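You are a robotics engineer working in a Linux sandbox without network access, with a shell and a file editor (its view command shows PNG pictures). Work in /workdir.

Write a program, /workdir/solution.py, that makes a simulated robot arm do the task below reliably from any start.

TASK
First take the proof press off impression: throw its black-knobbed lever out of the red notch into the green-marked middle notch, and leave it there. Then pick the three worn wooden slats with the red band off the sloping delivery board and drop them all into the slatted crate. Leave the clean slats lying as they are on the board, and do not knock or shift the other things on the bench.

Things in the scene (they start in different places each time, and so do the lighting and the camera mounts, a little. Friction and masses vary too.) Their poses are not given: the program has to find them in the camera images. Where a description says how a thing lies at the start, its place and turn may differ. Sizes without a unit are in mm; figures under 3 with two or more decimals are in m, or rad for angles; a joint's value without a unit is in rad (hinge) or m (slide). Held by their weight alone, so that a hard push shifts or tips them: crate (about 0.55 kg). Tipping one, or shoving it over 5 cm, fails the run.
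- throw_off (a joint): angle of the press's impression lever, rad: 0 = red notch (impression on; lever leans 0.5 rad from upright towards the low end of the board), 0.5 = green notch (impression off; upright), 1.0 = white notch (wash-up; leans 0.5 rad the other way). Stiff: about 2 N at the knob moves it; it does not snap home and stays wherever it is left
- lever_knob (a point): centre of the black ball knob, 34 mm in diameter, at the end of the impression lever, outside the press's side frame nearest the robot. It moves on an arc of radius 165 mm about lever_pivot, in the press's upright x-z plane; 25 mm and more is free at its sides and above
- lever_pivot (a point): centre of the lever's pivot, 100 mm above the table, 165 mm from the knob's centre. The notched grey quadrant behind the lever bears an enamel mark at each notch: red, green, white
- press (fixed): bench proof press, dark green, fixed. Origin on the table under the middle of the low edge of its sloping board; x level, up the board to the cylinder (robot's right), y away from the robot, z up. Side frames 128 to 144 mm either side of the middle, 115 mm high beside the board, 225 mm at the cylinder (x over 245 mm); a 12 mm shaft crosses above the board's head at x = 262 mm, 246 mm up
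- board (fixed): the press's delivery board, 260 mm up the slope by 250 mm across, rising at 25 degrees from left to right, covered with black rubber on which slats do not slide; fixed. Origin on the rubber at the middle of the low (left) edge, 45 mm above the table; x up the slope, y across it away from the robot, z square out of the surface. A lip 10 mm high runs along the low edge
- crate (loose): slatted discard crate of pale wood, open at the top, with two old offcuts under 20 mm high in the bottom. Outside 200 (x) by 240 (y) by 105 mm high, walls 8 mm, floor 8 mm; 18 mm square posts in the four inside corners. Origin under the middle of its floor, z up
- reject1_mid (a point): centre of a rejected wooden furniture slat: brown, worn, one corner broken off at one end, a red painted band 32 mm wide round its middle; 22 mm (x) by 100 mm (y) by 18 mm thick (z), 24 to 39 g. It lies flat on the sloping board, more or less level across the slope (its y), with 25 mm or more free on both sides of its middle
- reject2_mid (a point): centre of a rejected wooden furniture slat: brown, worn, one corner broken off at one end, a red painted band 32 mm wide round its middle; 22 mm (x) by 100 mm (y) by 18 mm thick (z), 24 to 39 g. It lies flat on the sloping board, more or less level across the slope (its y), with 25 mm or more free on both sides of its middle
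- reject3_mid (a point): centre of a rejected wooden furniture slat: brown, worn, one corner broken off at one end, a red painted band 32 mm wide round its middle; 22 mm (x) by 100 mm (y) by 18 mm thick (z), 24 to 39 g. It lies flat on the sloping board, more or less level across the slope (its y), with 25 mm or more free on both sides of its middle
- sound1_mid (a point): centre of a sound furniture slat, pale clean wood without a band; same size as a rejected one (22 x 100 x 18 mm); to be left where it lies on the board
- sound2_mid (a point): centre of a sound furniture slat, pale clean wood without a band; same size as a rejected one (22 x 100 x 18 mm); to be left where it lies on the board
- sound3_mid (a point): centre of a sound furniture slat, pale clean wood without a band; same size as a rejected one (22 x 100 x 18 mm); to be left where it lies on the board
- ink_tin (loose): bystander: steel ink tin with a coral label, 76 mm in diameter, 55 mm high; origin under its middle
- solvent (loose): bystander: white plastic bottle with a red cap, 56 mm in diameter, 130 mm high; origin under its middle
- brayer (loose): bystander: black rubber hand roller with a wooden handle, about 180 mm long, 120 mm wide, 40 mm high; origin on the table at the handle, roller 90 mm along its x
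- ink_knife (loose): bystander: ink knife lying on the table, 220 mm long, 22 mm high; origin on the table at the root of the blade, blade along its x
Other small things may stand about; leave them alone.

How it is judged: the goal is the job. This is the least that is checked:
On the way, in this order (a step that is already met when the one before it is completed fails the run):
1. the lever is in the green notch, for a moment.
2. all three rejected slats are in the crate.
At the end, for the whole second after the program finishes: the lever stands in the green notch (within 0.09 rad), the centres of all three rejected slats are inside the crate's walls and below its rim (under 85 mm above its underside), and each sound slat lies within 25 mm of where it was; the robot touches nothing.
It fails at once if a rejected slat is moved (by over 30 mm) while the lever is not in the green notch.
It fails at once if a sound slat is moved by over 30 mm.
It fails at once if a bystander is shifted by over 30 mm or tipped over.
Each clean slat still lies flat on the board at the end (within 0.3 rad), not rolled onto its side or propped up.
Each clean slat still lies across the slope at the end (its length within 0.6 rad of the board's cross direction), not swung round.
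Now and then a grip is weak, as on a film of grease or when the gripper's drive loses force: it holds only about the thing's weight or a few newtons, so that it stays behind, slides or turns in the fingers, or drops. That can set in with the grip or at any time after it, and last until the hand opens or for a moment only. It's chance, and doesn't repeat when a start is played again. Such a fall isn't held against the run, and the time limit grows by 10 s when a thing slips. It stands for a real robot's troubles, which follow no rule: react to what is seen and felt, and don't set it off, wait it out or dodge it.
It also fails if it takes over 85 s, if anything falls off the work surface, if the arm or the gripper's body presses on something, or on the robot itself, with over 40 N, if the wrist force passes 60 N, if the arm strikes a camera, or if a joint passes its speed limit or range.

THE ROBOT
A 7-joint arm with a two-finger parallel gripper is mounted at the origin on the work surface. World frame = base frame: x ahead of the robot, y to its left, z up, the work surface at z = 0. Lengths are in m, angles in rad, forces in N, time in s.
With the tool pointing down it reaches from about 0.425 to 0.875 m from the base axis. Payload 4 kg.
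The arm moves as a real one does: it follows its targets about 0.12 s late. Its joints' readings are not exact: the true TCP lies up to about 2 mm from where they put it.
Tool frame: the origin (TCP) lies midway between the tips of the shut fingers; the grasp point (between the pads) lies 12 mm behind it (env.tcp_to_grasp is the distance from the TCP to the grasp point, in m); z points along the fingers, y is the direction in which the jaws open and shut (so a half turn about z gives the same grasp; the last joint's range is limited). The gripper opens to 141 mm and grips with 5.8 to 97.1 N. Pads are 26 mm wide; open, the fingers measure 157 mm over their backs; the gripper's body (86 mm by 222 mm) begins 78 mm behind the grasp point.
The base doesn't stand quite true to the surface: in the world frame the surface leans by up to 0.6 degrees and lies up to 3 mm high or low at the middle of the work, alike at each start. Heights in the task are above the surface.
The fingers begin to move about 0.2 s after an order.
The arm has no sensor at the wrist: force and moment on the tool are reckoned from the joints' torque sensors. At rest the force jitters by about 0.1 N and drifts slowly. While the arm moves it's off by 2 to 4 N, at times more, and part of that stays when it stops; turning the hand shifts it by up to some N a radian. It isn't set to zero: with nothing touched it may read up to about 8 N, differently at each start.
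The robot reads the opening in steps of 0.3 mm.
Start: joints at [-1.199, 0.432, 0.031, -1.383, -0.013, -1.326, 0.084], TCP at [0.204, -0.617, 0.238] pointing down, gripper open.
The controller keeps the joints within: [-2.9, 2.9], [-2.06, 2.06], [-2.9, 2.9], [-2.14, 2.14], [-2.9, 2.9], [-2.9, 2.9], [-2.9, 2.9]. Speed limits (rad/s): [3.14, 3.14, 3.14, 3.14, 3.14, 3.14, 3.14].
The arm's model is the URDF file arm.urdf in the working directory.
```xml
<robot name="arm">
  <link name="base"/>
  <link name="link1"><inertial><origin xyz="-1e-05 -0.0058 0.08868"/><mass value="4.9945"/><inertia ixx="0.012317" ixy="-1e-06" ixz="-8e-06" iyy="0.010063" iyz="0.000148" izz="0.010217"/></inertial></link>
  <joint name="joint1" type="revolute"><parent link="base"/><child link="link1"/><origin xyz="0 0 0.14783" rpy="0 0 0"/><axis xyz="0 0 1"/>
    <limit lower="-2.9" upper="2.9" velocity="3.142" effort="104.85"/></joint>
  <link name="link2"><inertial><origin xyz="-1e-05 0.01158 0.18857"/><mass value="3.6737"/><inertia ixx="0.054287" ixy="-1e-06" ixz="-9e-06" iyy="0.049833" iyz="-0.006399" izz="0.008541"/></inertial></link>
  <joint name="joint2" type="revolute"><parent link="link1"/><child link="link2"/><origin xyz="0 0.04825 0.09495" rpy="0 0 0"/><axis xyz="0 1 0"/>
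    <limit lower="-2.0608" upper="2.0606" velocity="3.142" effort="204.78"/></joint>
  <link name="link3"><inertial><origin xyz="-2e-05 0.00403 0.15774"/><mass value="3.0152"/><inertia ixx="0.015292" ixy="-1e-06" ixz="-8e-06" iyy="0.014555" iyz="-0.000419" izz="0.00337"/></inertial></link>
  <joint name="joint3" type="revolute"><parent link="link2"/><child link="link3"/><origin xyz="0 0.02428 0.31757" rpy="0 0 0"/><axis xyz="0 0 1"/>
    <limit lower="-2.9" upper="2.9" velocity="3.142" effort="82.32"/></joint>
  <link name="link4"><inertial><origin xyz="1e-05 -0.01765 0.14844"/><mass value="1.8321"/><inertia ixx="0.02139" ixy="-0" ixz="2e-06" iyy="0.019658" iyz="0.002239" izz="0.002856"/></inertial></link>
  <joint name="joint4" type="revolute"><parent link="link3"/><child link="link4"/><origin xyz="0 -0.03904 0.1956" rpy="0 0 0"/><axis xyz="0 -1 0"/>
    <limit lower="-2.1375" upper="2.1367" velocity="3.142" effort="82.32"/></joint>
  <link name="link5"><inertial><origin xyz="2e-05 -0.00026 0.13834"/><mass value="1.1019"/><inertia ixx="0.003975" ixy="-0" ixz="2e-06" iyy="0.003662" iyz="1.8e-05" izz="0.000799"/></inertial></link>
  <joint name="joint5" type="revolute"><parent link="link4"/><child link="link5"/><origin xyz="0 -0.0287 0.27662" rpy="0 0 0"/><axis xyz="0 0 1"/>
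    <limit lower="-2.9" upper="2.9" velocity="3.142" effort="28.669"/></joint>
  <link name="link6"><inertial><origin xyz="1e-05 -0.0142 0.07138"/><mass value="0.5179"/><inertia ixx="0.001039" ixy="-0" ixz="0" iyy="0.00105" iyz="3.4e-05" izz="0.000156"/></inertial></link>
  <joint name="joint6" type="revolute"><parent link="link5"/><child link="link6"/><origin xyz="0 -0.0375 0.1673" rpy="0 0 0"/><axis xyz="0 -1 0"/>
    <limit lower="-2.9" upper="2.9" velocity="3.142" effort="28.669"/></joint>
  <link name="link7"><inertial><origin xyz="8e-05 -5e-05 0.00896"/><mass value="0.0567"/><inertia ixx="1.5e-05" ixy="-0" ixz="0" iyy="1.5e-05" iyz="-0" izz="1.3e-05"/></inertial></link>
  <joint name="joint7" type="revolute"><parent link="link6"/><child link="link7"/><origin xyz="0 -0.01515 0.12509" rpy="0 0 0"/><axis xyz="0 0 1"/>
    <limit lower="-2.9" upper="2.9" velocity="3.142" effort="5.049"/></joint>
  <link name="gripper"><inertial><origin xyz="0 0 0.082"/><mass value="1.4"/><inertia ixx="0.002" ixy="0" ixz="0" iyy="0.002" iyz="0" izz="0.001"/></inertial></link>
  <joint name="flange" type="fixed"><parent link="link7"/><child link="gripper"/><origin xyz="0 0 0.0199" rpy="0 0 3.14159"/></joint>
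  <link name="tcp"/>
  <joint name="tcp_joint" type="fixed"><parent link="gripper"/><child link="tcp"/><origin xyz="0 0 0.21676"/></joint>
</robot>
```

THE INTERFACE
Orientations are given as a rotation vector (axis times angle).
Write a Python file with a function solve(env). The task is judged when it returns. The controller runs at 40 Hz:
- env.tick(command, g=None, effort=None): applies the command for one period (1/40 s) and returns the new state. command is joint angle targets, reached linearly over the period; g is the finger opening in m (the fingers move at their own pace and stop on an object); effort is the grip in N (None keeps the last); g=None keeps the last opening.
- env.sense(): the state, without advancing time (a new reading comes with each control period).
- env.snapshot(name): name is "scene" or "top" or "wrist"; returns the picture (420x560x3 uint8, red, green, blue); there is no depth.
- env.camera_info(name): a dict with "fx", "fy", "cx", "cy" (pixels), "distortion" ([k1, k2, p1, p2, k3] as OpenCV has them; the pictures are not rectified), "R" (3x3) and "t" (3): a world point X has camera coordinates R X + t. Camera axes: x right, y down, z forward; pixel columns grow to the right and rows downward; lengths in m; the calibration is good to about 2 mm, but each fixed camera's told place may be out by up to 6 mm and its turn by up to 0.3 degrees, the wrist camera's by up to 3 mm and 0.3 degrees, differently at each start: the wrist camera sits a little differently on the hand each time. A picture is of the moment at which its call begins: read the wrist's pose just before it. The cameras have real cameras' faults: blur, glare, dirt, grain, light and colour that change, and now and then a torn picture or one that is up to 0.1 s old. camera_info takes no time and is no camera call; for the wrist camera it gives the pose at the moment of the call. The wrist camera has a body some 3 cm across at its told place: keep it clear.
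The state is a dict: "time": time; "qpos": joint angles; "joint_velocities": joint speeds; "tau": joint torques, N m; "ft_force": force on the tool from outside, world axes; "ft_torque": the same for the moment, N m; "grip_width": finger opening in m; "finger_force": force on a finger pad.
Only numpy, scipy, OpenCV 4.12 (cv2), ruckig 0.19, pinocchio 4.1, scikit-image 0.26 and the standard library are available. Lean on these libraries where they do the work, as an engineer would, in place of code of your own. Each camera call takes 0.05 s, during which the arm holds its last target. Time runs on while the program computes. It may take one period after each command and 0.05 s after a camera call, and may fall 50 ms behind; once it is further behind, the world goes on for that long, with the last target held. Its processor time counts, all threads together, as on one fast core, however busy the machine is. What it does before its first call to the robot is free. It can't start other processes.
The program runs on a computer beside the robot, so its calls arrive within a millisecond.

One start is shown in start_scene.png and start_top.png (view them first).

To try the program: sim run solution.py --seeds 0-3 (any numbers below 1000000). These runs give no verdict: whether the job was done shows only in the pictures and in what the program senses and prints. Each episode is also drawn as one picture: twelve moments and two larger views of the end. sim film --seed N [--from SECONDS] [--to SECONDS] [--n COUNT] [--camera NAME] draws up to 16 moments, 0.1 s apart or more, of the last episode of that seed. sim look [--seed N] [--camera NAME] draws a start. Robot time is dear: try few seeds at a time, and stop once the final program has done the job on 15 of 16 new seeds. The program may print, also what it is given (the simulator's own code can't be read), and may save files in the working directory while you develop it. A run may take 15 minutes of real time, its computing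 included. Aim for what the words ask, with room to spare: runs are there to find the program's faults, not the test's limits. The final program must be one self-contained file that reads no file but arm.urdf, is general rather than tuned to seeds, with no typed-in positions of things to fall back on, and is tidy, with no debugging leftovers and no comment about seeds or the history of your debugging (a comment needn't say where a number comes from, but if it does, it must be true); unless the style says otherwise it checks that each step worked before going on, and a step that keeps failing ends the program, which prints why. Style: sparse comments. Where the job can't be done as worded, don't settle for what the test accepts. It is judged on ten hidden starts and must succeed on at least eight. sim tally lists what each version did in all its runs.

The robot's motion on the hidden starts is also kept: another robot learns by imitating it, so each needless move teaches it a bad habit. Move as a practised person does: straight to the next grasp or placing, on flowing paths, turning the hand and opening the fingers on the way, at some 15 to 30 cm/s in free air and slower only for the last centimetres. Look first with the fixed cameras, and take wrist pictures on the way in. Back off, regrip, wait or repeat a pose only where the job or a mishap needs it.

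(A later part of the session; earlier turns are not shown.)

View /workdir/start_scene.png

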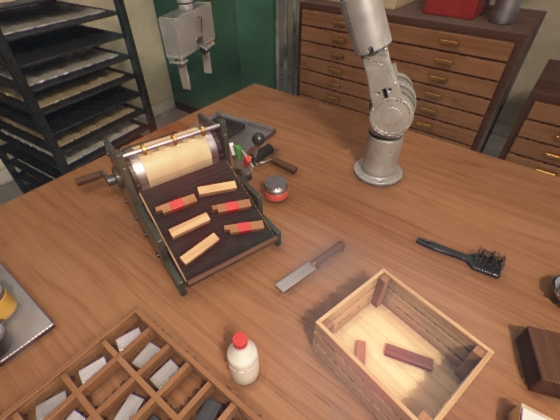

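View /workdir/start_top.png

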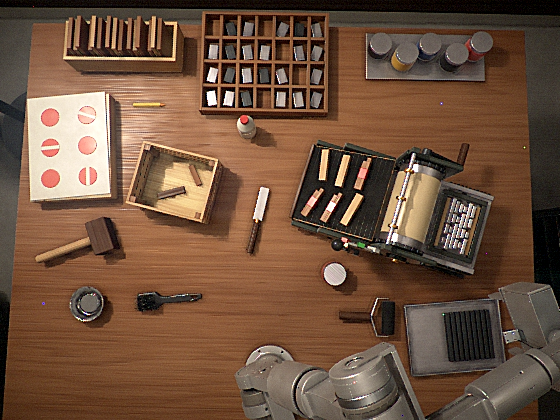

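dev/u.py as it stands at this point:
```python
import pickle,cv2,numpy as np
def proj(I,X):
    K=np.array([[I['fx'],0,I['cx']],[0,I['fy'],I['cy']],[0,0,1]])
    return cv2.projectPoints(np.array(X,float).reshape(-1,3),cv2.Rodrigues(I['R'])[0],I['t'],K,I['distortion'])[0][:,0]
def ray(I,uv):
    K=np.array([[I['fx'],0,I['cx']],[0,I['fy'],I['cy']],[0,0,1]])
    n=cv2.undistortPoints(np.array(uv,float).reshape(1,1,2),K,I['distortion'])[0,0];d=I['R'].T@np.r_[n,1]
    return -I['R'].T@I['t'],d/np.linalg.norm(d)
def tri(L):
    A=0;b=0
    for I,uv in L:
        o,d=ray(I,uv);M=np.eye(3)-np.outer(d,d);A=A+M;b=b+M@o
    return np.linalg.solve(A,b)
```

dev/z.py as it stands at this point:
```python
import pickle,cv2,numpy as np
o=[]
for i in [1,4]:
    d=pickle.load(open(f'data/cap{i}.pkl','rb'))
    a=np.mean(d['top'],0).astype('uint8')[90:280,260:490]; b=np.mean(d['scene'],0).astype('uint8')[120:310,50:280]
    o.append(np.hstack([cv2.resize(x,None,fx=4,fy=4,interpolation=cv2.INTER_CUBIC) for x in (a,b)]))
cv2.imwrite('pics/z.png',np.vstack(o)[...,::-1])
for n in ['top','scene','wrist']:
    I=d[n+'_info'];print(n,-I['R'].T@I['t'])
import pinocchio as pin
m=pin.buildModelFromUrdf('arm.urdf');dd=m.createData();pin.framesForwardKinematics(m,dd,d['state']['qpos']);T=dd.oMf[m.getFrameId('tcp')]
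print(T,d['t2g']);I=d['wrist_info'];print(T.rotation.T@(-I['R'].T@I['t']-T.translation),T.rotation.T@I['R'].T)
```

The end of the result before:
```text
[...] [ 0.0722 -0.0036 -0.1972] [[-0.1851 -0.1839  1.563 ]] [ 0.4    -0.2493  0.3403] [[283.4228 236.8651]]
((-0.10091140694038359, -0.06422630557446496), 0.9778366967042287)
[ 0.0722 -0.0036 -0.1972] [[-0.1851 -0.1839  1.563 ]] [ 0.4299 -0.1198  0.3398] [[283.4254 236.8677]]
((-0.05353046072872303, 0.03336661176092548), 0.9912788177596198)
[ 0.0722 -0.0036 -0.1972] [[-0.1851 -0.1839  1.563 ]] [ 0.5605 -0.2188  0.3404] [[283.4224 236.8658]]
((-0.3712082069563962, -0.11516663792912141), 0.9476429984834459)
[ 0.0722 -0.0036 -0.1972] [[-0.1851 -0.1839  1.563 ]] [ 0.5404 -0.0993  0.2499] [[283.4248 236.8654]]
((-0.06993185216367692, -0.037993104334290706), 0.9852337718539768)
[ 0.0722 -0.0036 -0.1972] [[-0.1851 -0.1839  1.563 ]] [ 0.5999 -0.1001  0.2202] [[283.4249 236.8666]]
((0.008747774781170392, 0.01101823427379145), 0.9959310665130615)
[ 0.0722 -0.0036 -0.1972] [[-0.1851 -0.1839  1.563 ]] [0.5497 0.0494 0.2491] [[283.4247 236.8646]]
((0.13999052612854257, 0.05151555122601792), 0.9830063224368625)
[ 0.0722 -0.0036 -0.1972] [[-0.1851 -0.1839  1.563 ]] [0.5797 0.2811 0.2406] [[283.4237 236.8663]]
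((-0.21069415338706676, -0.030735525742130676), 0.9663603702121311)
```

```bash
cd /workdir/dev; cat > f.py <<'E'
from u import *
def feat(im):
    f=im.astype('f4');r,g,b=cv2.split(f);s=r+g+b+30
    return np.log(s/3),(r-2*g+b)/s,(r-b)/s
rows=[]
o,log=pickle.load(open('../data/sur4.pkl','rb'))
L=[pickle.load(open(f'../data/cap{i}.pkl','rb'))[c][0][a:a+250,:] for i,c,a in [(5,'top',50),(2,'top',50),(5,'scene',140),(7,'scene',140)]]+[o[1]['wrist'][0][:250],o[6]['wrist'][0][:250]]
for im in L:
    l,h,s=feat(cv2.GaussianBlur(im,(0,0),.7))
    rows.append(np.hstack([(l-2.5)*80,128+h*500,s*500]))
cv2.imwrite('../pics/z.png',np.clip(np.vstack(rows),0,255).astype('u1'))
E
python3 f.py
```

View /workdir/pics/z.png

View /workdir/pics/m_top1.png

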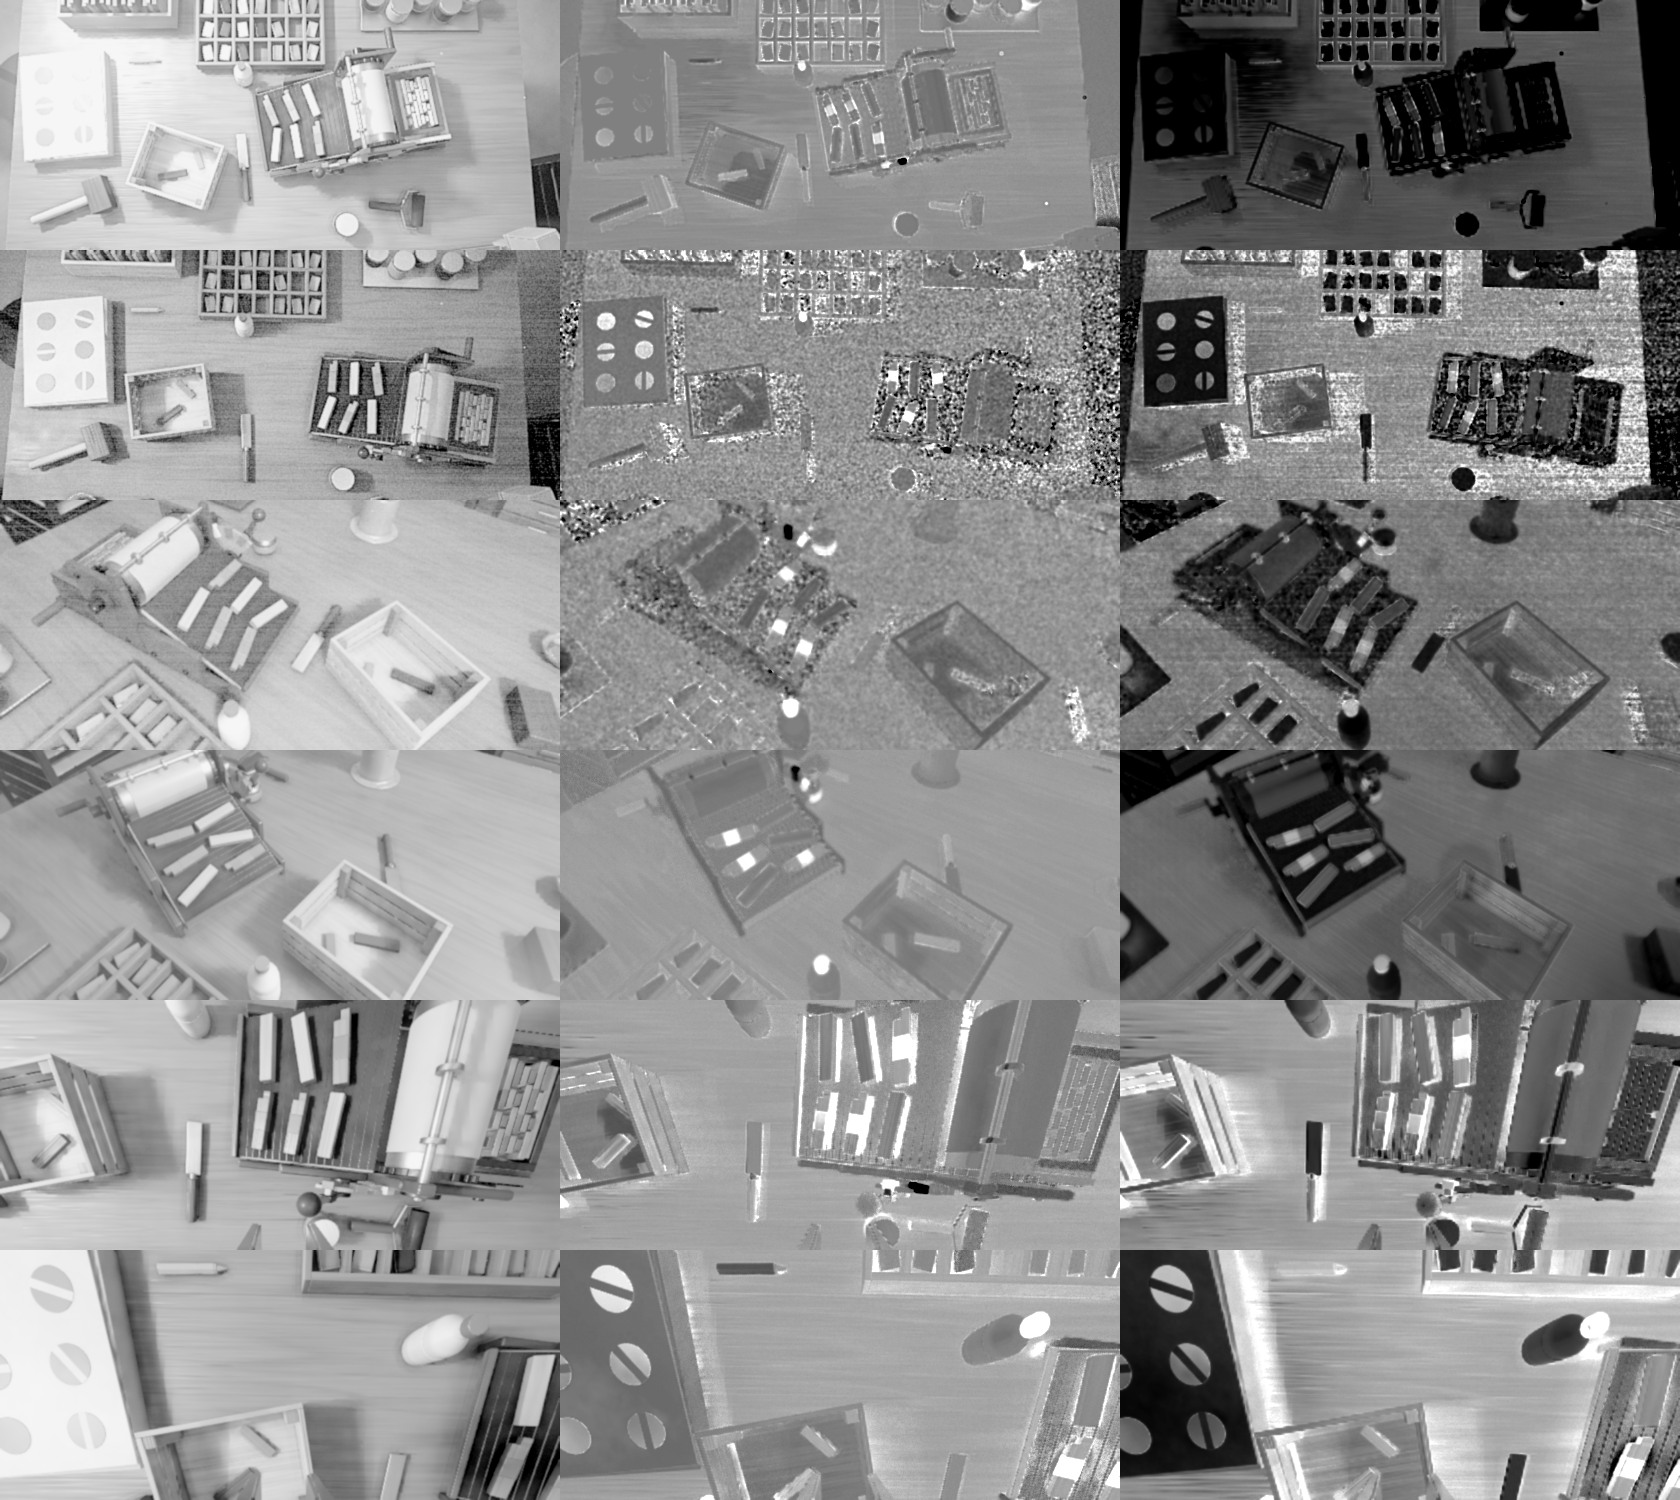

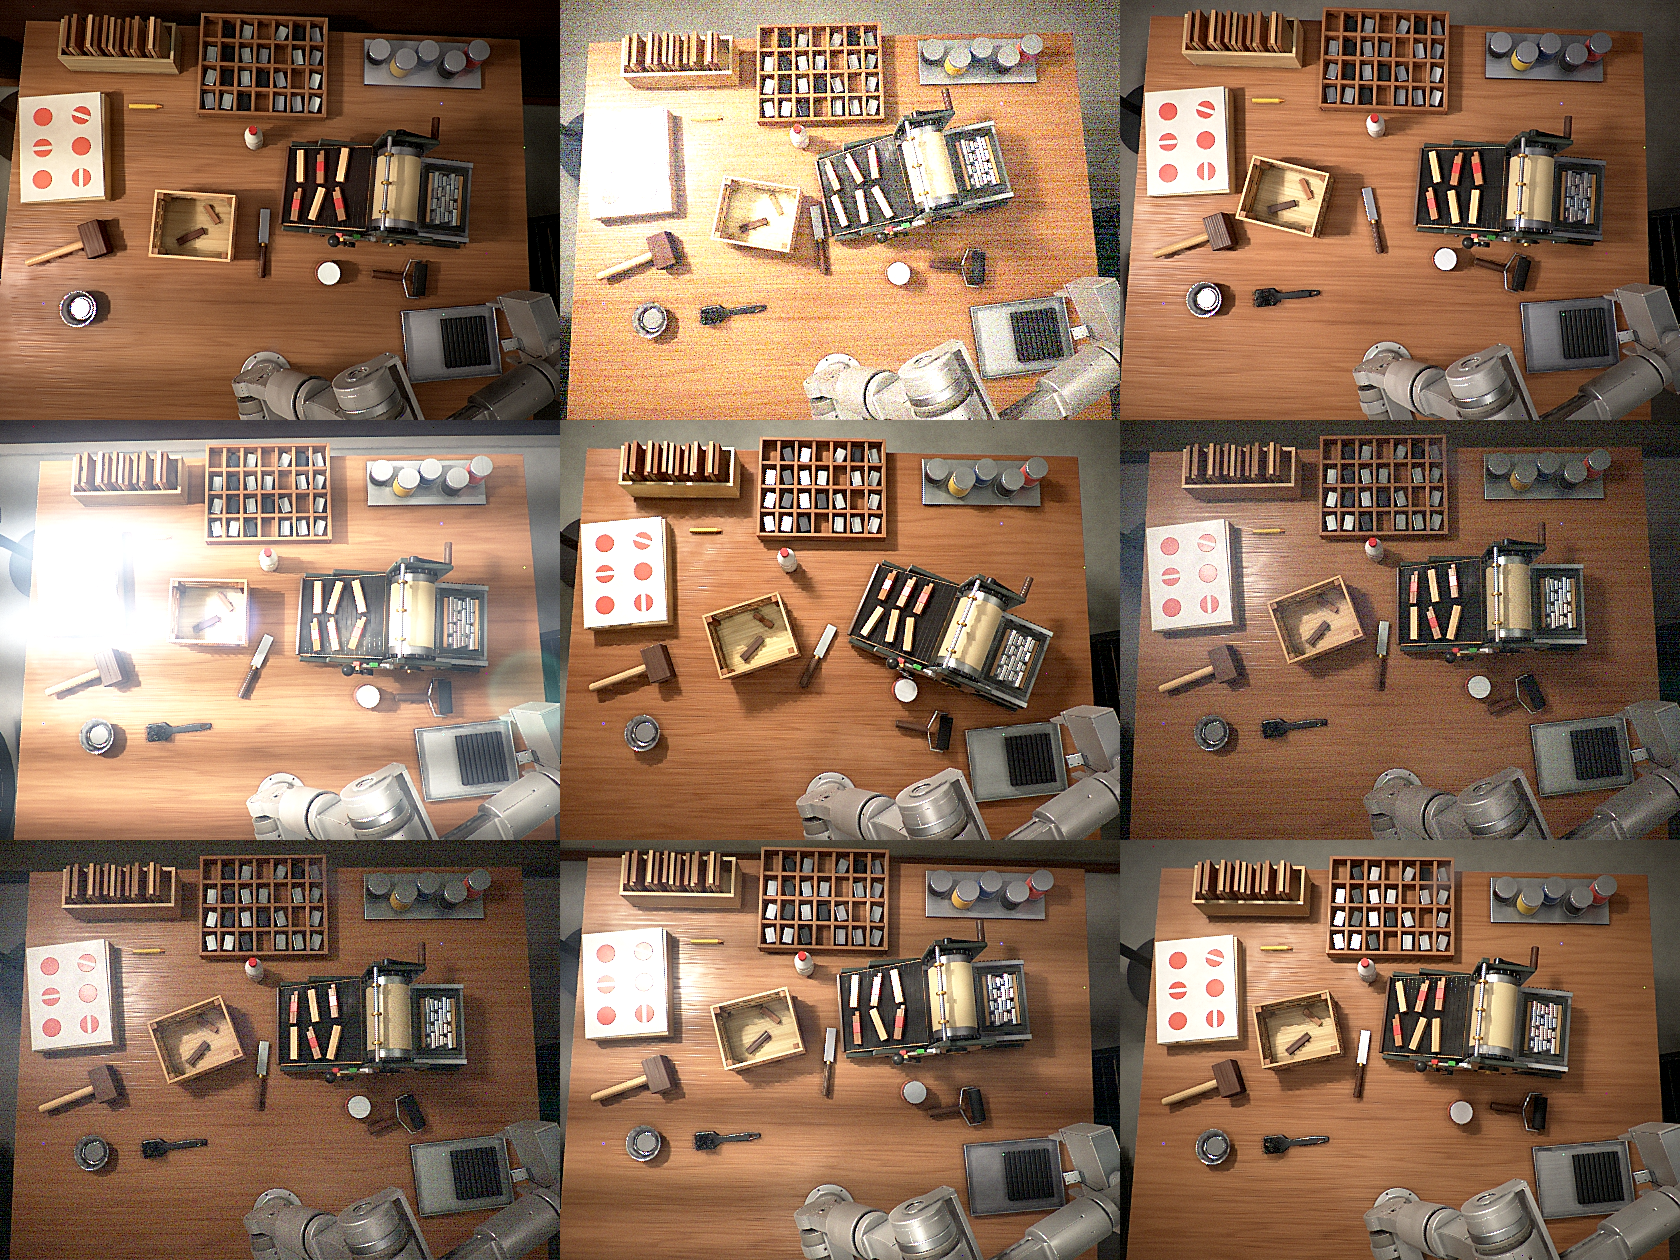

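```bash
cd /workdir; cat > dev/p1.py <<'E'
"""Throw the proof press off impression, then move the red-banded slats to the crate."""
from dataclasses import dataclass
from itertools import product

import cv2
import numpy as np
import pinocchio as pin
from scipy.spatial.transform import Rotation

cv2.setNumThreads(1)

DT = 1 / 40
EX, EY, EZ = np.eye(3)
DOWN = np.diag([1.0, -1.0, -1.0])

# Press frame
SLOPE = np.radians(25)
BOARD = pin.SE3(pin.exp3(-SLOPE * EY), 0.045 * EZ)
BOARD_LENGTH, BOARD_HALF = 0.26, 0.125
PIVOT = np.array([0.205, -0.170, 0.100])
LEVER, KNOB, GREEN_NOTCH = 0.165, 0.034, 0.5
GREEN_MARK = np.array([0.205, -0.149, 0.182])
RED_MARK = np.array([0.159, -0.149, 0.180])
SHAFT = np.array([0.262, 0.0, 0.246])

SLAT = np.array([0.022, 0.100, 0.018])
CRATE = np.array([0.200, 0.240, 0.105])
BOTTLE_HEIGHT, BOTTLE_RADIUS = 0.130, 0.028


class Failure(Exception):
    pass


def planar(x, y, yaw, z=0.0):
    return pin.SE3(pin.exp3(yaw * EZ), np.array([x, y, z], float))


def place(frame, points):
    return np.asarray(points) @ frame.rotation.T + frame.translation


def local(frame, points):
    return (np.asarray(points) - frame.translation) @ frame.rotation


def line(a, b, count):
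    return np.linspace(np.array(a, float), np.array(b, float), count)


def circle(radius, count):
    turn = np.linspace(0, 2 * np.pi, count, endpoint=False)
    return radius * np.c_[np.cos(turn), np.sin(turn), np.zeros(count)]


def knob_at(angle):
    return PIVOT + LEVER * np.array([np.sin(angle - GREEN_NOTCH), 0, np.cos(angle - GREEN_NOTCH)])


# ---------------------------------------------------------------- vision

BRIGHT, RED, WARM = np.eye(3)


class View:
    """A picture as three feature channels (bright, red, warm) with its calibration."""

    def __init__(self, image, info, blur=0.8, hidden=None):
        self.R, self.t, self.dist = info["R"], info["t"], np.asarray(info["distortion"], float)
        self.K = np.array([[info["fx"], 0, info["cx"]], [0, info["fy"], info["cy"]], [0, 0, 1]])
        self.centre = -self.R.T @ self.t
        r, g, b = cv2.split(cv2.GaussianBlur(image.astype(np.float32), (0, 0), blur))
        total = r + g + b + 200
        self.features = cv2.merge([np.log(total / 200), 3 * (r - 2 * g + b) / total, 3 * (r - b) / total])
        if hidden is not None:
            self.features[hidden] = np.nan

    def project(self, points):
        x, y, z = (points.reshape(-1, 3) @ self.R.T + self.t).astype(np.float32).T
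        z = np.maximum(z, 0.02)
        x, y = np.clip(x / z, -1.4, 1.4), np.clip(y / z, -1.4, 1.4)
        k1, k2, p1, p2, k3 = self.dist.tolist()
        r2 = x * x + y * y
        radial = 1 + r2 * (k1 + r2 * (k2 + r2 * k3))
        u = self.K[0, 0] * (x * radial + 2 * p1 * x * y + p2 * (r2 + 2 * x * x)) + self.K[0, 2]
        v = self.K[1, 1] * (y * radial + 2 * p2 * x * y + p1 * (r2 + 2 * y * y)) + self.K[1, 2]
        return np.stack([u, v], -1).astype(np.float32).reshape(*points.shape[:-1], 2)

    def sample(self, points):
        """Features at a 2-D array of world points; NaN where they can't be seen."""
        return cv2.remap(self.features, self.project(points), None, cv2.INTER_LINEAR, borderValue=(np.nan,) * 3)

    def hit(self, pixel, plane, height=0.0):
        """Where the pixel's ray meets z = height of the given frame."""
        ray = self.R.T @ np.append(cv2.undistortPoints(np.array([[pixel]], float), self.K, self.dist), 1)
        above = local(plane, self.centre)[2] - height
        return self.centre - ray * above / (ray @ plane.rotation[:, 2])

    def spots(self, sign, size, least, count):
        """Pixels of the reddest (sign 1) or greenest (sign -1) spots, strongest first."""
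        red = np.nan_to_num(sign * self.features[..., 1])
        response = cv2.GaussianBlur(red, (0, 0), size) - cv2.blur(red, (int(10 * size) | 1,) * 2)
        peak = cv2.dilate(response, np.ones((int(5 * size) | 1,) * 2, np.uint8))
        v, u = np.nonzero((response == peak) & (response > least))
        return np.c_[u, v][np.argsort(-response[v, u])[:count]]


class Pattern:
    """Pairs of points on a thing, each with the feature by which the first outshines the second."""

    def __init__(self, *groups):
        rows = [np.broadcast_arrays(*map(np.atleast_2d, group)) for group in groups]
        first, second, self.weights = (np.vstack(column) for column in zip(*rows))
        self.points = np.vstack([first, second])

    def score(self, views, base, poses):
        """Mean contrast for each (x, y, yaw, z) in the base frame, or for one base frame per view."""
        x, y, yaw, z = np.asarray(poses, float).T[:, :, None]
        px, py, pz = self.points.T
        cos, sin = np.cos(yaw), np.sin(yaw)
        points = np.stack([x + cos * px - sin * py, y + sin * px + cos * py, z + pz], -1)
        total = 0
        for view, frame in zip(views, base if isinstance(base, list) else [base] * len(views)):
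            first, second = np.split(view.sample(place(frame, points)), 2, axis=1)
            contrast = np.einsum("pnc,nc->pn", first - second, self.weights)
            total += np.nan_to_num(np.tanh(contrast)).mean(1)
        return total / len(views)

    def fit(self, views, base, pose, steps, rounds=8):
        """Pattern search round a pose; returns the best pose and its score."""
        pose, steps = np.array(pose, float), np.array(steps, float)
        moves = np.array(list(product(*[(0, -1, 1) if step else (0,) for step in steps])))
        for _ in range(rounds):
            scores = self.score(views, base, pose + moves * steps)
            pose += moves[scores.argmax()] * steps
            steps *= 0.65
        return pose, scores.max()

    def scan(self, views, frames, xs, ys, yaws, height):
        """Best response and its yaw over a square grid, for a flat pattern."""
        grid = np.stack(np.broadcast_arrays(xs[None], ys[:, None], height), -1)
        flat = 0
        for view, frame in zip(views, frames):
            image = view.sample(place(frame, grid))
            flat += np.where(np.isnan(image), np.nanmean(image, (0, 1)), image)
        weights = np.vstack([self.weights, -self.weights])
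        cell = xs[1] - xs[0]
        reach = int(np.linalg.norm(self.points[:, :2], axis=1).max() / cell) + 1
        responses = np.zeros((len(yaws), len(ys), len(xs)), np.float32)
        for response, yaw in zip(responses, yaws):
            u, v = np.rint(place(planar(0, 0, yaw), self.points)[:, :2] / cell).astype(int).T + reach
            kernel = np.zeros((2 * reach + 1, 2 * reach + 1, 3), np.float32)
            np.add.at(kernel, (v, u), weights)
            for channel in np.flatnonzero(self.weights.any(0)):
                response += cv2.filter2D(flat[..., channel], -1, kernel[..., channel])
        return responses.max(0), yaws[responses.argmax(0)]


def edge(points, inward, weight):
    return points + inward, points - inward, weight


def ridge(points, aside, weight):
    return np.vstack([points, points]), np.vstack([points + aside, points - aside]), weight


def press_pattern():
    up = BOARD.rotation[:, 0]
    groups = [(GREEN_MARK + circle(0.003, 16), GREEN_MARK + circle(0.016, 16), -RED),
              (RED_MARK + circle(0.003, 8), RED_MARK + circle(0.016, 8), RED),
              ridge(SHAFT + line(-0.065 * EY, -0.013 * EY, 6), 0.011 * EX, -2 * WARM),
              ridge(SHAFT + line(0.013 * EY, 0.065 * EY, 6), 0.011 * EX, -2 * WARM),
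              edge(place(BOARD, line((-0.007, -0.11, 0.007), (-0.007, 0.11, 0.007), 16)), 0.007 * up, -BRIGHT - WARM)]
    for y in (-0.078, 0.0, 0.078):
        groups.append(ridge(SHAFT + y * EY + line(-0.003 * EX, 0.003 * EX, 3), 0.011 * EY, 2 * WARM))
    for side in (-1, 1):
        strip = place(BOARD, line((0.02, side * 0.1235, 0), (0.25, side * 0.1235, 0), 8))
        groups.append(ridge(strip, 0.006 * EY, BRIGHT + WARM))
    return Pattern(*groups)


def slat_edges(weight):
    groups = []
    for side in (-1, 1):
        groups.append(edge(line((side * 0.0115, -0.045, 0), (side * 0.0115, 0.045, 0), 16), -side * 0.005 * EX, weight))
        groups.append(edge(line((-0.006, side * 0.05, 0), (0.006, side * 0.05, 0), 4), -side * 0.005 * EY, weight))
    return groups


def band_edges():
    groups = []
    for side in (-1, 1):
        groups.append(edge(line((side * 0.0115, -0.012, 0), (side * 0.0115, 0.012, 0), 7), -side * 0.005 * EX, RED))
        groups.append(edge(line((-0.007, side * 0.016, 0), (0.007, side * 0.016, 0), 7), -side * 0.005 * EY, RED))
    return groups


def rim_pattern():
    x, y = CRATE[:2] / 2 - 0.004
    pale = 2 * BRIGHT - 3 * RED
    return Pattern(*[ridge(line((s * x, -y, 0), (s * x, y, 0), 30), 0.010 * EX, pale) for s in (-1, 1)],
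                   *[ridge(line((-x, s * y, 0), (x, s * y, 0), 25), 0.010 * EY, pale) for s in (-1, 1)])


WORLD = pin.SE3.Identity()
PRESS_LOOK = press_pattern()
SLAT_LOOK = Pattern(*slat_edges(BRIGHT))
BAND_LOOK = Pattern(*band_edges())
REJECT_LOOK = Pattern(*slat_edges(BRIGHT), *band_edges())
RIM_LOOK = rim_pattern()
KNOB_LOOK = Pattern((circle(0.0135, 32), circle(0.0205, 32), -BRIGHT - WARM))


def find_press(views):
    """The press's frame as each view sees it."""
    poses = []
    for view in views:
        for pixel in view.spots(-1, 1.5, 0.05, 4):
            mark = view.hit(pixel, WORLD, GREEN_MARK[2])
            for yaw in np.arange(-0.9, 0.9, 0.025) - np.pi / 2:
                poses.append([*(mark - place(planar(0, 0, yaw), GREEN_MARK))[:2], yaw, 0])
    if not poses:
        raise Failure("the press's green mark is not in view")
    scores = PRESS_LOOK.score(views, WORLD, poses)
    starts = np.array(poses)[np.argsort(-scores)[:3]]
    fits = [max((PRESS_LOOK.fit([view], WORLD, start, (0.005, 0.005, 0.02, 0)) for start in starts),
                key=lambda fit: fit[1]) for view in views]
    return fits


def find_slats(views, presses):
    boards = [press * BOARD for press in presses]
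    xs, ys = np.arange(-0.03, 0.28, 0.002), np.arange(-0.14, 0.14, 0.002)
    response, yaws = SLAT_LOOK.scan(views, boards, xs, ys, np.arange(-0.6, 0.61, 0.1), SLAT[2] / 2)
    x, y = np.meshgrid(xs, ys)
    response[(x < 0.012) | (x > BOARD_LENGTH - 0.03) | (abs(y) > BOARD_HALF - 0.04)] = -np.inf
    out = []
    for _ in range(6):
        peak = np.unravel_index(response.argmax(), response.shape)
        pose, score = SLAT_LOOK.fit(views, boards, (x[peak], y[peak], yaws[peak], SLAT[2] / 2), (0.002, 0.004, 0.05, 0), 6)
        response[(abs(x - pose[0]) < 0.035) & (abs(y - pose[1]) < 0.085)] = -np.inf
        out.append((pose, score, BAND_LOOK.score(views, boards, [pose])[0]))
    return out


def find_crate(views):
    xs, ys = np.arange(0.2, 1.05, 0.005), np.arange(-0.3, 0.75, 0.005)
    response, yaws = RIM_LOOK.scan(views, [WORLD] * len(views), xs, ys, np.arange(-np.pi / 2, np.pi / 2, 0.07), CRATE[2])
    fits = []
    for _ in range(4):
        row, column = np.unravel_index(response.argmax(), response.shape)
        start = xs[column], ys[row], yaws[row, column], CRATE[2]
        fits.append([RIM_LOOK.fit([view], WORLD, start, (0.005, 0.005, 0.025, 0), 6) for view in views])
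        response[max(row - 4, 0):row + 5, max(column - 4, 0):column + 5] = -np.inf
    return sorted(fits, key=lambda fit: -sum(score for _, score in fit))
E
cat > dev/tp.py <<'E'
from p1 import *
import pickle,time,sys
np.set_printoptions(precision=3,suppress=True,linewidth=200)
T=[]
for i in range(16):
    d=pickle.load(open(f'../data/cap{i}.pkl','rb'));t=[time.process_time()]
    ims=[np.median(d[c],0).astype('u1') for c in('top','scene')]
    V=[View(im,d[c+'_info']) for im,c in zip(ims,('top','scene'))];t.append(time.process_time())
    f=find_press(V);P=[planar(*p) for p,_ in f];t.append(time.process_time())
    S=find_slats(V,P);t.append(time.process_time())
    C=find_crate(V);t.append(time.process_time())
    print(i,f[0][0][:3],(f[1][0]-f[0][0])[:3],np.array([f[0][1],f[1][1]]),'slat',min(s[1] for s in S).round(2),np.sort([s[2] for s in S]),'crate',np.array([C[0][0][1],C[0][1][1],(C[1][0][1]+C[1][1][1])/2]),(C[0][0][0]-C[0][1][0])[:3])
    row=[]
    for k in range(2):
        a=cv2.resize(ims[k],None,fx=2,fy=2,interpolation=cv2.INTER_CUBIC)
        def pl(X,col):
            for u in V[k].project(X): cv2.circle(a,tuple(np.round(u*2+.5).astype(int).tolist()),1,col,-1)
        n=len(PRESS_LOOK.weights);pl(place(P[k],PRESS_LOOK.points[:n]),(0,255,255));pl(place(P[k],[knob_at(0)]),(255,255,0))
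        for s in S: pl(place(P[k]*BOARD*planar(*s[0]),line((0,-.05,0),(0,.05,0),9)),(0,0,255) if s[2]>.12 else (0,160,0))
        pl(place(planar(*C[0][k][0]),RIM_LOOK.points[:220:3]),(0,0,255))
        row.append(a[180:580,200:860] if k==0 else cv2.resize(a[230:840,150:1050],(590,400),interpolation=cv2.INTER_AREA))
    T.append(np.hstack(row))
print(np.diff(t))
cv2.imwrite('../pics/z.png',np.vstack([T[i] for i in (2,5,9,11)])[...,::-1])
E
cd dev; OMP_NUM_THREADS=1 python3 tp.py
```

View /workdir/pics/z.png

```text
0 [ 0.583  0.061 -1.342] [-0.006 -0.004 -0.03 ] [0.405 0.294] slat 0.37 [-0.091 -0.074 -0.067  0.19   0.223  0.273] crate [0.692 0.308 0.301] [-0.003 -0.002 -0.006]
1 [ 0.574 -0.011 -1.5  ] [ 0.013 -0.009 -0.019] [0.518 0.276] slat 0.4 [-0.103 -0.093 -0.072  0.298  0.304  0.332] crate [0.737 0.65  0.303] [-0.008  0.011  0.002]
2 [ 0.581 -0.145 -1.722] [-0.005  0.019  0.019] [0.563 0.259] slat 0.33 [-0.073 -0.067 -0.054  0.314  0.356  0.407] crate [0.736 0.72  0.367] [ 0.01  -0.003 -0.009]
3 [ 0.536 -0.101 -1.583] [ 0.003  0.006 -0.016] [0.568 0.271] slat 0.48 [-0.178 -0.172 -0.165  0.123  0.246  0.335] crate [0.852 0.737 0.406] [ 0.002 -0.004 -0.006]
4 [ 0.613 -0.044 -1.65 ] [ 0.    -0.009 -0.017] [0.484 0.339] slat 0.43 [-0.142 -0.098 -0.07   0.177  0.28   0.305] crate [0.735 0.332 0.327] [-0.008  0.    -0.013]
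5 [ 0.607  0.03  -1.415] [ 0.006 -0.004 -0.016] [0.48  0.347] slat 0.43 [-0.082 -0.067 -0.065  0.18   0.207  0.258] crate [0.632 0.645 0.393] [ 0.004  0.001 -0.008]
6 [ 0.608 -0.014 -1.685] [ 0.006  0.    -0.005] [0.568 0.36 ] slat 0.43 [-0.101 -0.08  -0.069  0.381  0.396  0.445] crate [0.814 0.713 0.462] [-0.002 -0.    -0.006]
7 [ 0.653 -0.046 -1.842] [-0.006  0.002 -0.012] [0.516 0.293] slat 0.43 [-0.072 -0.051 -0.049  0.323  0.41   0.425] crate [0.798 0.667 0.355] [ 0.007 -0.006  0.   ]
8 [ 0.601 -0.054 -1.641] [ 0.008 -0.    -0.029] [0.557 0.295] slat 0.47 [-0.092 -0.083 -0.066  0.183  0.287  0.306] crate [0.795 0.585 0.403] [-0.003 -0.002 -0.007]
9 [ 0.578  0.026 -1.382] [-0.006  0.002 -0.022] [0.388 0.312] slat 0.46 [-0.059 -0.056 -0.044  0.066  0.121  0.135] crate [0.607 0.111 0.349] [-0.003  0.001  0.007]
10 [ 0.577 -0.087 -1.624] [ 0.004  0.006 -0.017] [0.563 0.312] slat 0.49 [-0.096 -0.077 -0.076  0.208  0.344  0.378] crate [0.836 0.753 0.489] [ 0.002 -0.004 -0.007]
11 [ 0.568 -0.074 -1.635] [ 0.008  0.001 -0.019] [0.327 0.318] slat 0.24 [-0.068 -0.06  -0.051  0.127  0.135  0.219] crate [0.275 0.728 0.301] [-0.002  0.003 -0.011]
12 [ 0.619 -0.103 -1.966] [ 0.003 -0.001 -0.004] [0.477 0.307] slat 0.45 [-0.054 -0.051 -0.051  0.133  0.162  0.202] crate [0.719 0.546 0.34 ] [-0.002  0.003 -0.006]
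13 [ 0.604 -0.009 -1.577] [-0.009 -0.004 -0.022] [0.522 0.34 ] slat 0.49 [-0.101 -0.089 -0.067  0.138  0.16   0.278] crate [0.664 0.367 0.347] [-0.011 -0.003 -0.013]
14 [ 0.619 -0.027 -1.479] [ 0.006  0.002 -0.018] [0.528 0.312] slat 0.41 [-0.101 -0.057 -0.044  0.081  0.167  0.223] crate [0.764 0.699 0.373] [-0.     0.002 -0.007]
15 [ 0.627  0.046 -1.657] [ 0.003 -0.    -0.021] [0.521 0.318] slat 0.43 [-0.07  -0.049 -0.019  0.262  0.27   0.316] crate [0.665 0.52  0.324] [ 0.002  0.004 -0.007]
[0.036 0.042 0.037 0.213]
```

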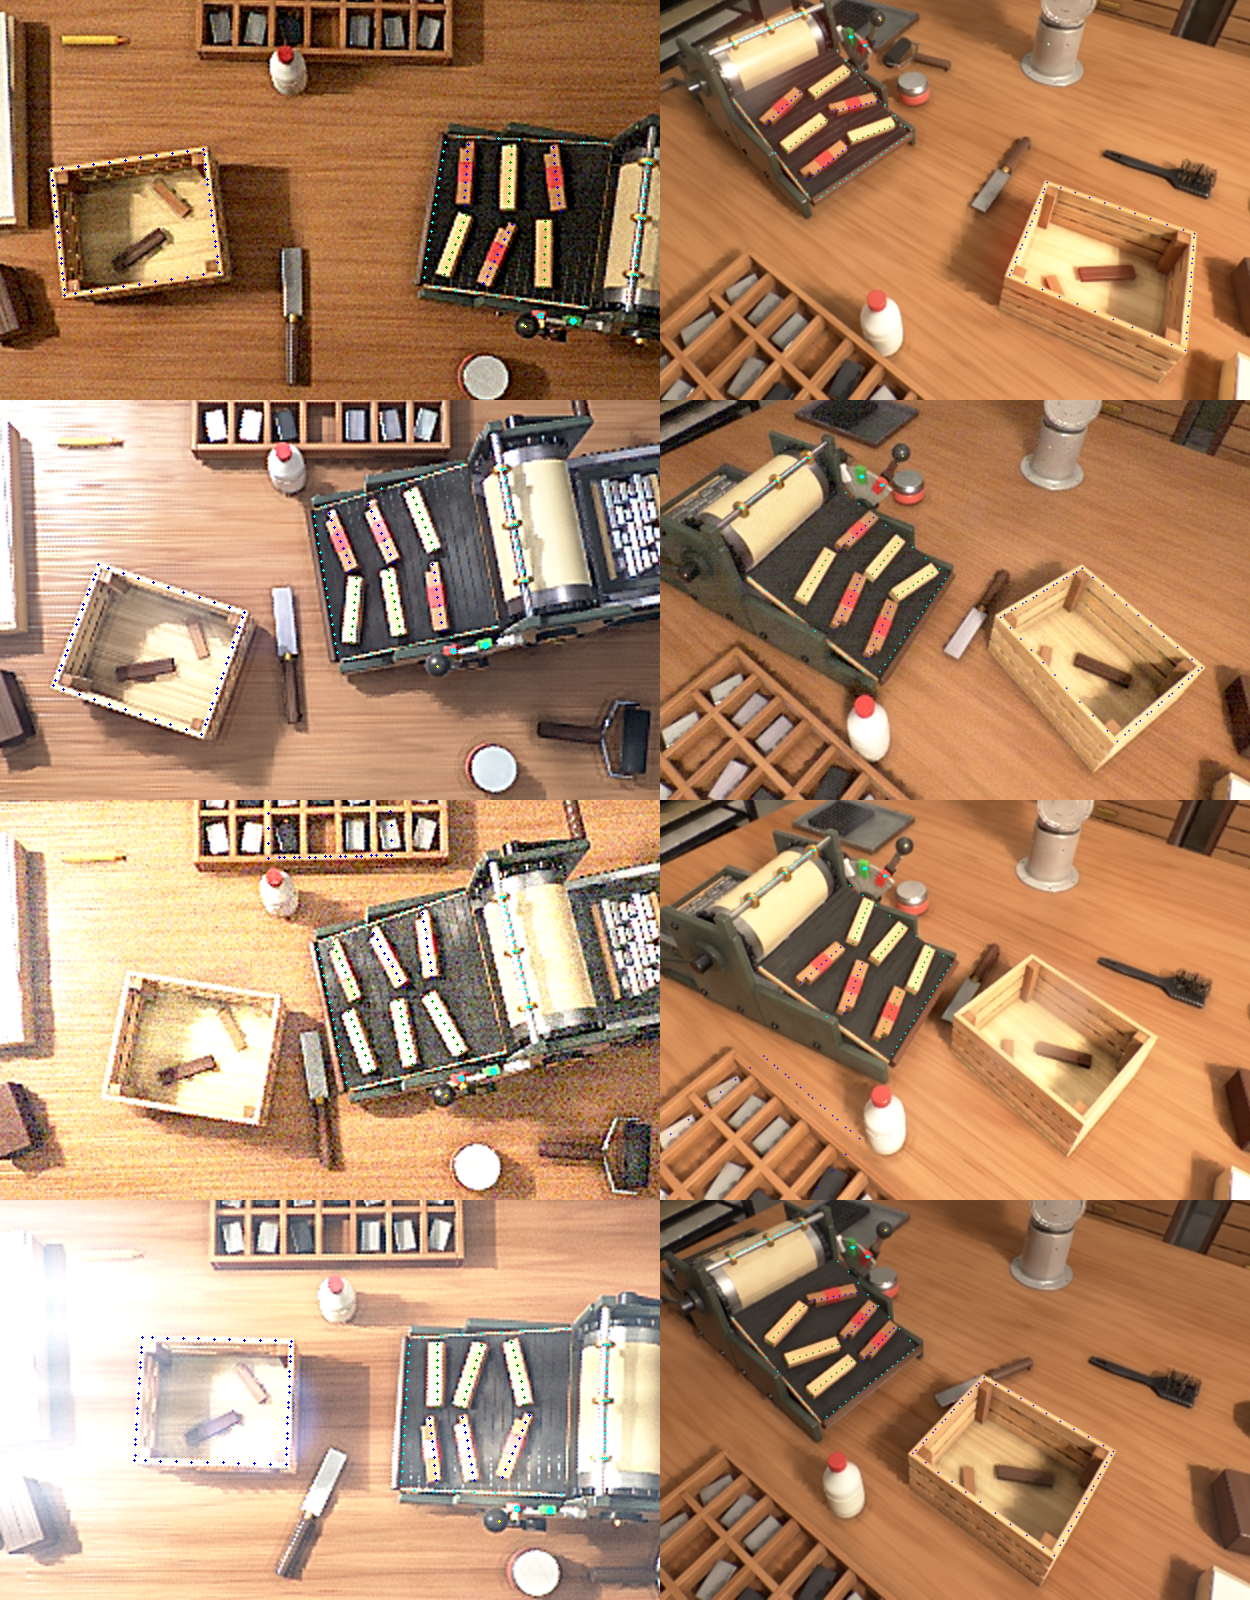

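```bash
cd /workdir/dev; cat > tc.py <<'E'
from p1 import *
import pickle
np.set_printoptions(precision=1,suppress=True,linewidth=200)
up=BOARD.rotation[:,0]
parts=dict(green=[(GREEN_MARK + circle(0.003, 16), GREEN_MARK + circle(0.016, 16), -RED)],red=[(RED_MARK + circle(0.003, 8), RED_MARK + circle(0.016, 8), RED)],
shaft=[ridge(SHAFT + line(-0.065 * EY, -0.013 * EY, 6), 0.011 * EX, -2 * WARM),ridge(SHAFT + line(0.013 * EY, 0.065 * EY, 6), 0.011 * EX, -2 * WARM)],
lip=[edge(place(BOARD, line((0, -0.11, 0.01), (0, 0.11, 0.01), 16)), 0.004 * up, -BRIGHT - WARM)])
for y in (-.078,0,.078): parts['c%g'%y]=[ridge(SHAFT + y * EY + line(-0.003 * EX, 0.003 * EX, 3), 0.011 * EY, 2 * WARM)]
for s in(-1,1): parts['s%d'%s]=[ridge(place(BOARD, line((0.02, s * 0.1235, 0), (0.25, s * 0.1235, 0), 8)), 0.006 * EY, BRIGHT + WARM)]
core=Pattern(*sum([v for k,v in parts.items() if k not in('lip',)],[]))
def off(V,P):
    r=[]
    for k,g in parts.items():
        st=(0,.002,0,0) if k[0]=='s' and k!='shaft' or k[0]=='c' else (.002,0,0,0) if k in('lip','shaft') else (.002,.002,0,0)
        p,s=Pattern(*g).fit([V],P,(0,0,0,0),st,10);r+=[p[j]*1e3 for j in range(2) if st[j]]
    return np.array(r)
print(list(parts))
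R={0:[],1:[]}
for i in range(16):
    d=pickle.load(open(f'../data/cap{i}.pkl','rb'))
    V=[View(np.median(d[c],0),d[c+'_info']) for c in('top','scene')]
    f=find_press(V)
    for k in range(2):
        p=core.fit([V[k]],WORLD,f[k][0],(.003,.003,.015,0),12)[0];R[k].append(np.r_[off(V[k],planar(*p)),p[2]*1e3])
for k in R: print(np.median(R[k],0),np.std(R[k],0))
print(np.array(R[0])[:,-1]-np.array(R[1])[:,-1])
o,log=pickle.load(open('../data/sur4.pkl','rb'))
for d in o[:5]:
    h=np.zeros((420,560),bool);h[250:]=1
    V=View(d['wrist'][0],d['wrist_info'],1.6,h)
    p,s=core.fit([V],WORLD,(.616,-.05,-1.66,0),(.004,.004,.015,.003),14);print(p*1e3,round(s,2),off(V,planar(*p)))
    P=planar(*p)
    k,s=KNOB_LOOK.fit([V],P,(*knob_at(0)[:2],0,knob_at(0)[2]),(.004,.004,0,0));print('     knob',k*1e3,s)
E
python3 tc.py
```

```text
['green', 'red', 'shaft', 'lip', 'c-0.078', 'c0', 'c0.078', 's-1', 's1']
[    0.5     1.5    -0.6     1.7    -1.1    -1.4     1.      1.1     0.4     0.     -1.2 -1631.8] [  2.2   0.6   3.    1.    2.4   2.2   0.8   0.7   0.9   0.4   0.7 156. ]
[   -3.6     5.5     4.6     4.2    -0.3     0.2    -2.4    -2.1    -2.      4.3     0.4 -1642.8] [  1.9   0.6   1.8   2.7   0.9   2.7   0.8   0.9   1.3   2.9   0.5 151.8]
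[29.2 11.4 -5.8 13.4 21.5 16.2  8.1  5.7 24.5  6.7 12.2  9.7  3.6 19.1 16.3 15.2]
[  619.6   -48.  -1656.5    -0.6] 0.36 [-1.8 -1.6  5.6  1.9 -1.5 -2.7  0.5  2.5  0.   0.   0. ]
     knob [ 121.6 -169.8    0.   244.8] 0.6808598318765452
[  617.2   -46.8 -1657.1    -4.3] 0.41 [ 3.6 -2.   2.8  1.9  0.  -3.   0.5  2.7  0.   0.2 -2. ]
     knob [ 122.3 -169.2    0.   244.8] 0.5978940447166403
[  619.8   -45.6 -1668.     -2.9] 0.27 [ 0.   0.   0.   0.  -0.8 -2.4 -1.7 -0.2  1.5  0.7 -0.3]
     knob [ 125.9 -170.     0.   244.8] 0.0
[  615.4   -48.4 -1665.8    -5.9] 0.29 [ 0.   0.   0.   0.  -0.2 -2.3 -1.5  0.7  3.7  0.3 -0.8]
     knob [ 125.9 -170.     0.   244.8] 0.0
[  616.    -45.3 -1670.3    -4.6] 0.2 [ 0.   0.   0.   0.  -0.3  0.6  0.  -0.1  2.4  0.  -0.2]
     knob [ 125.9 -170.     0.   244.8] 0.0
```

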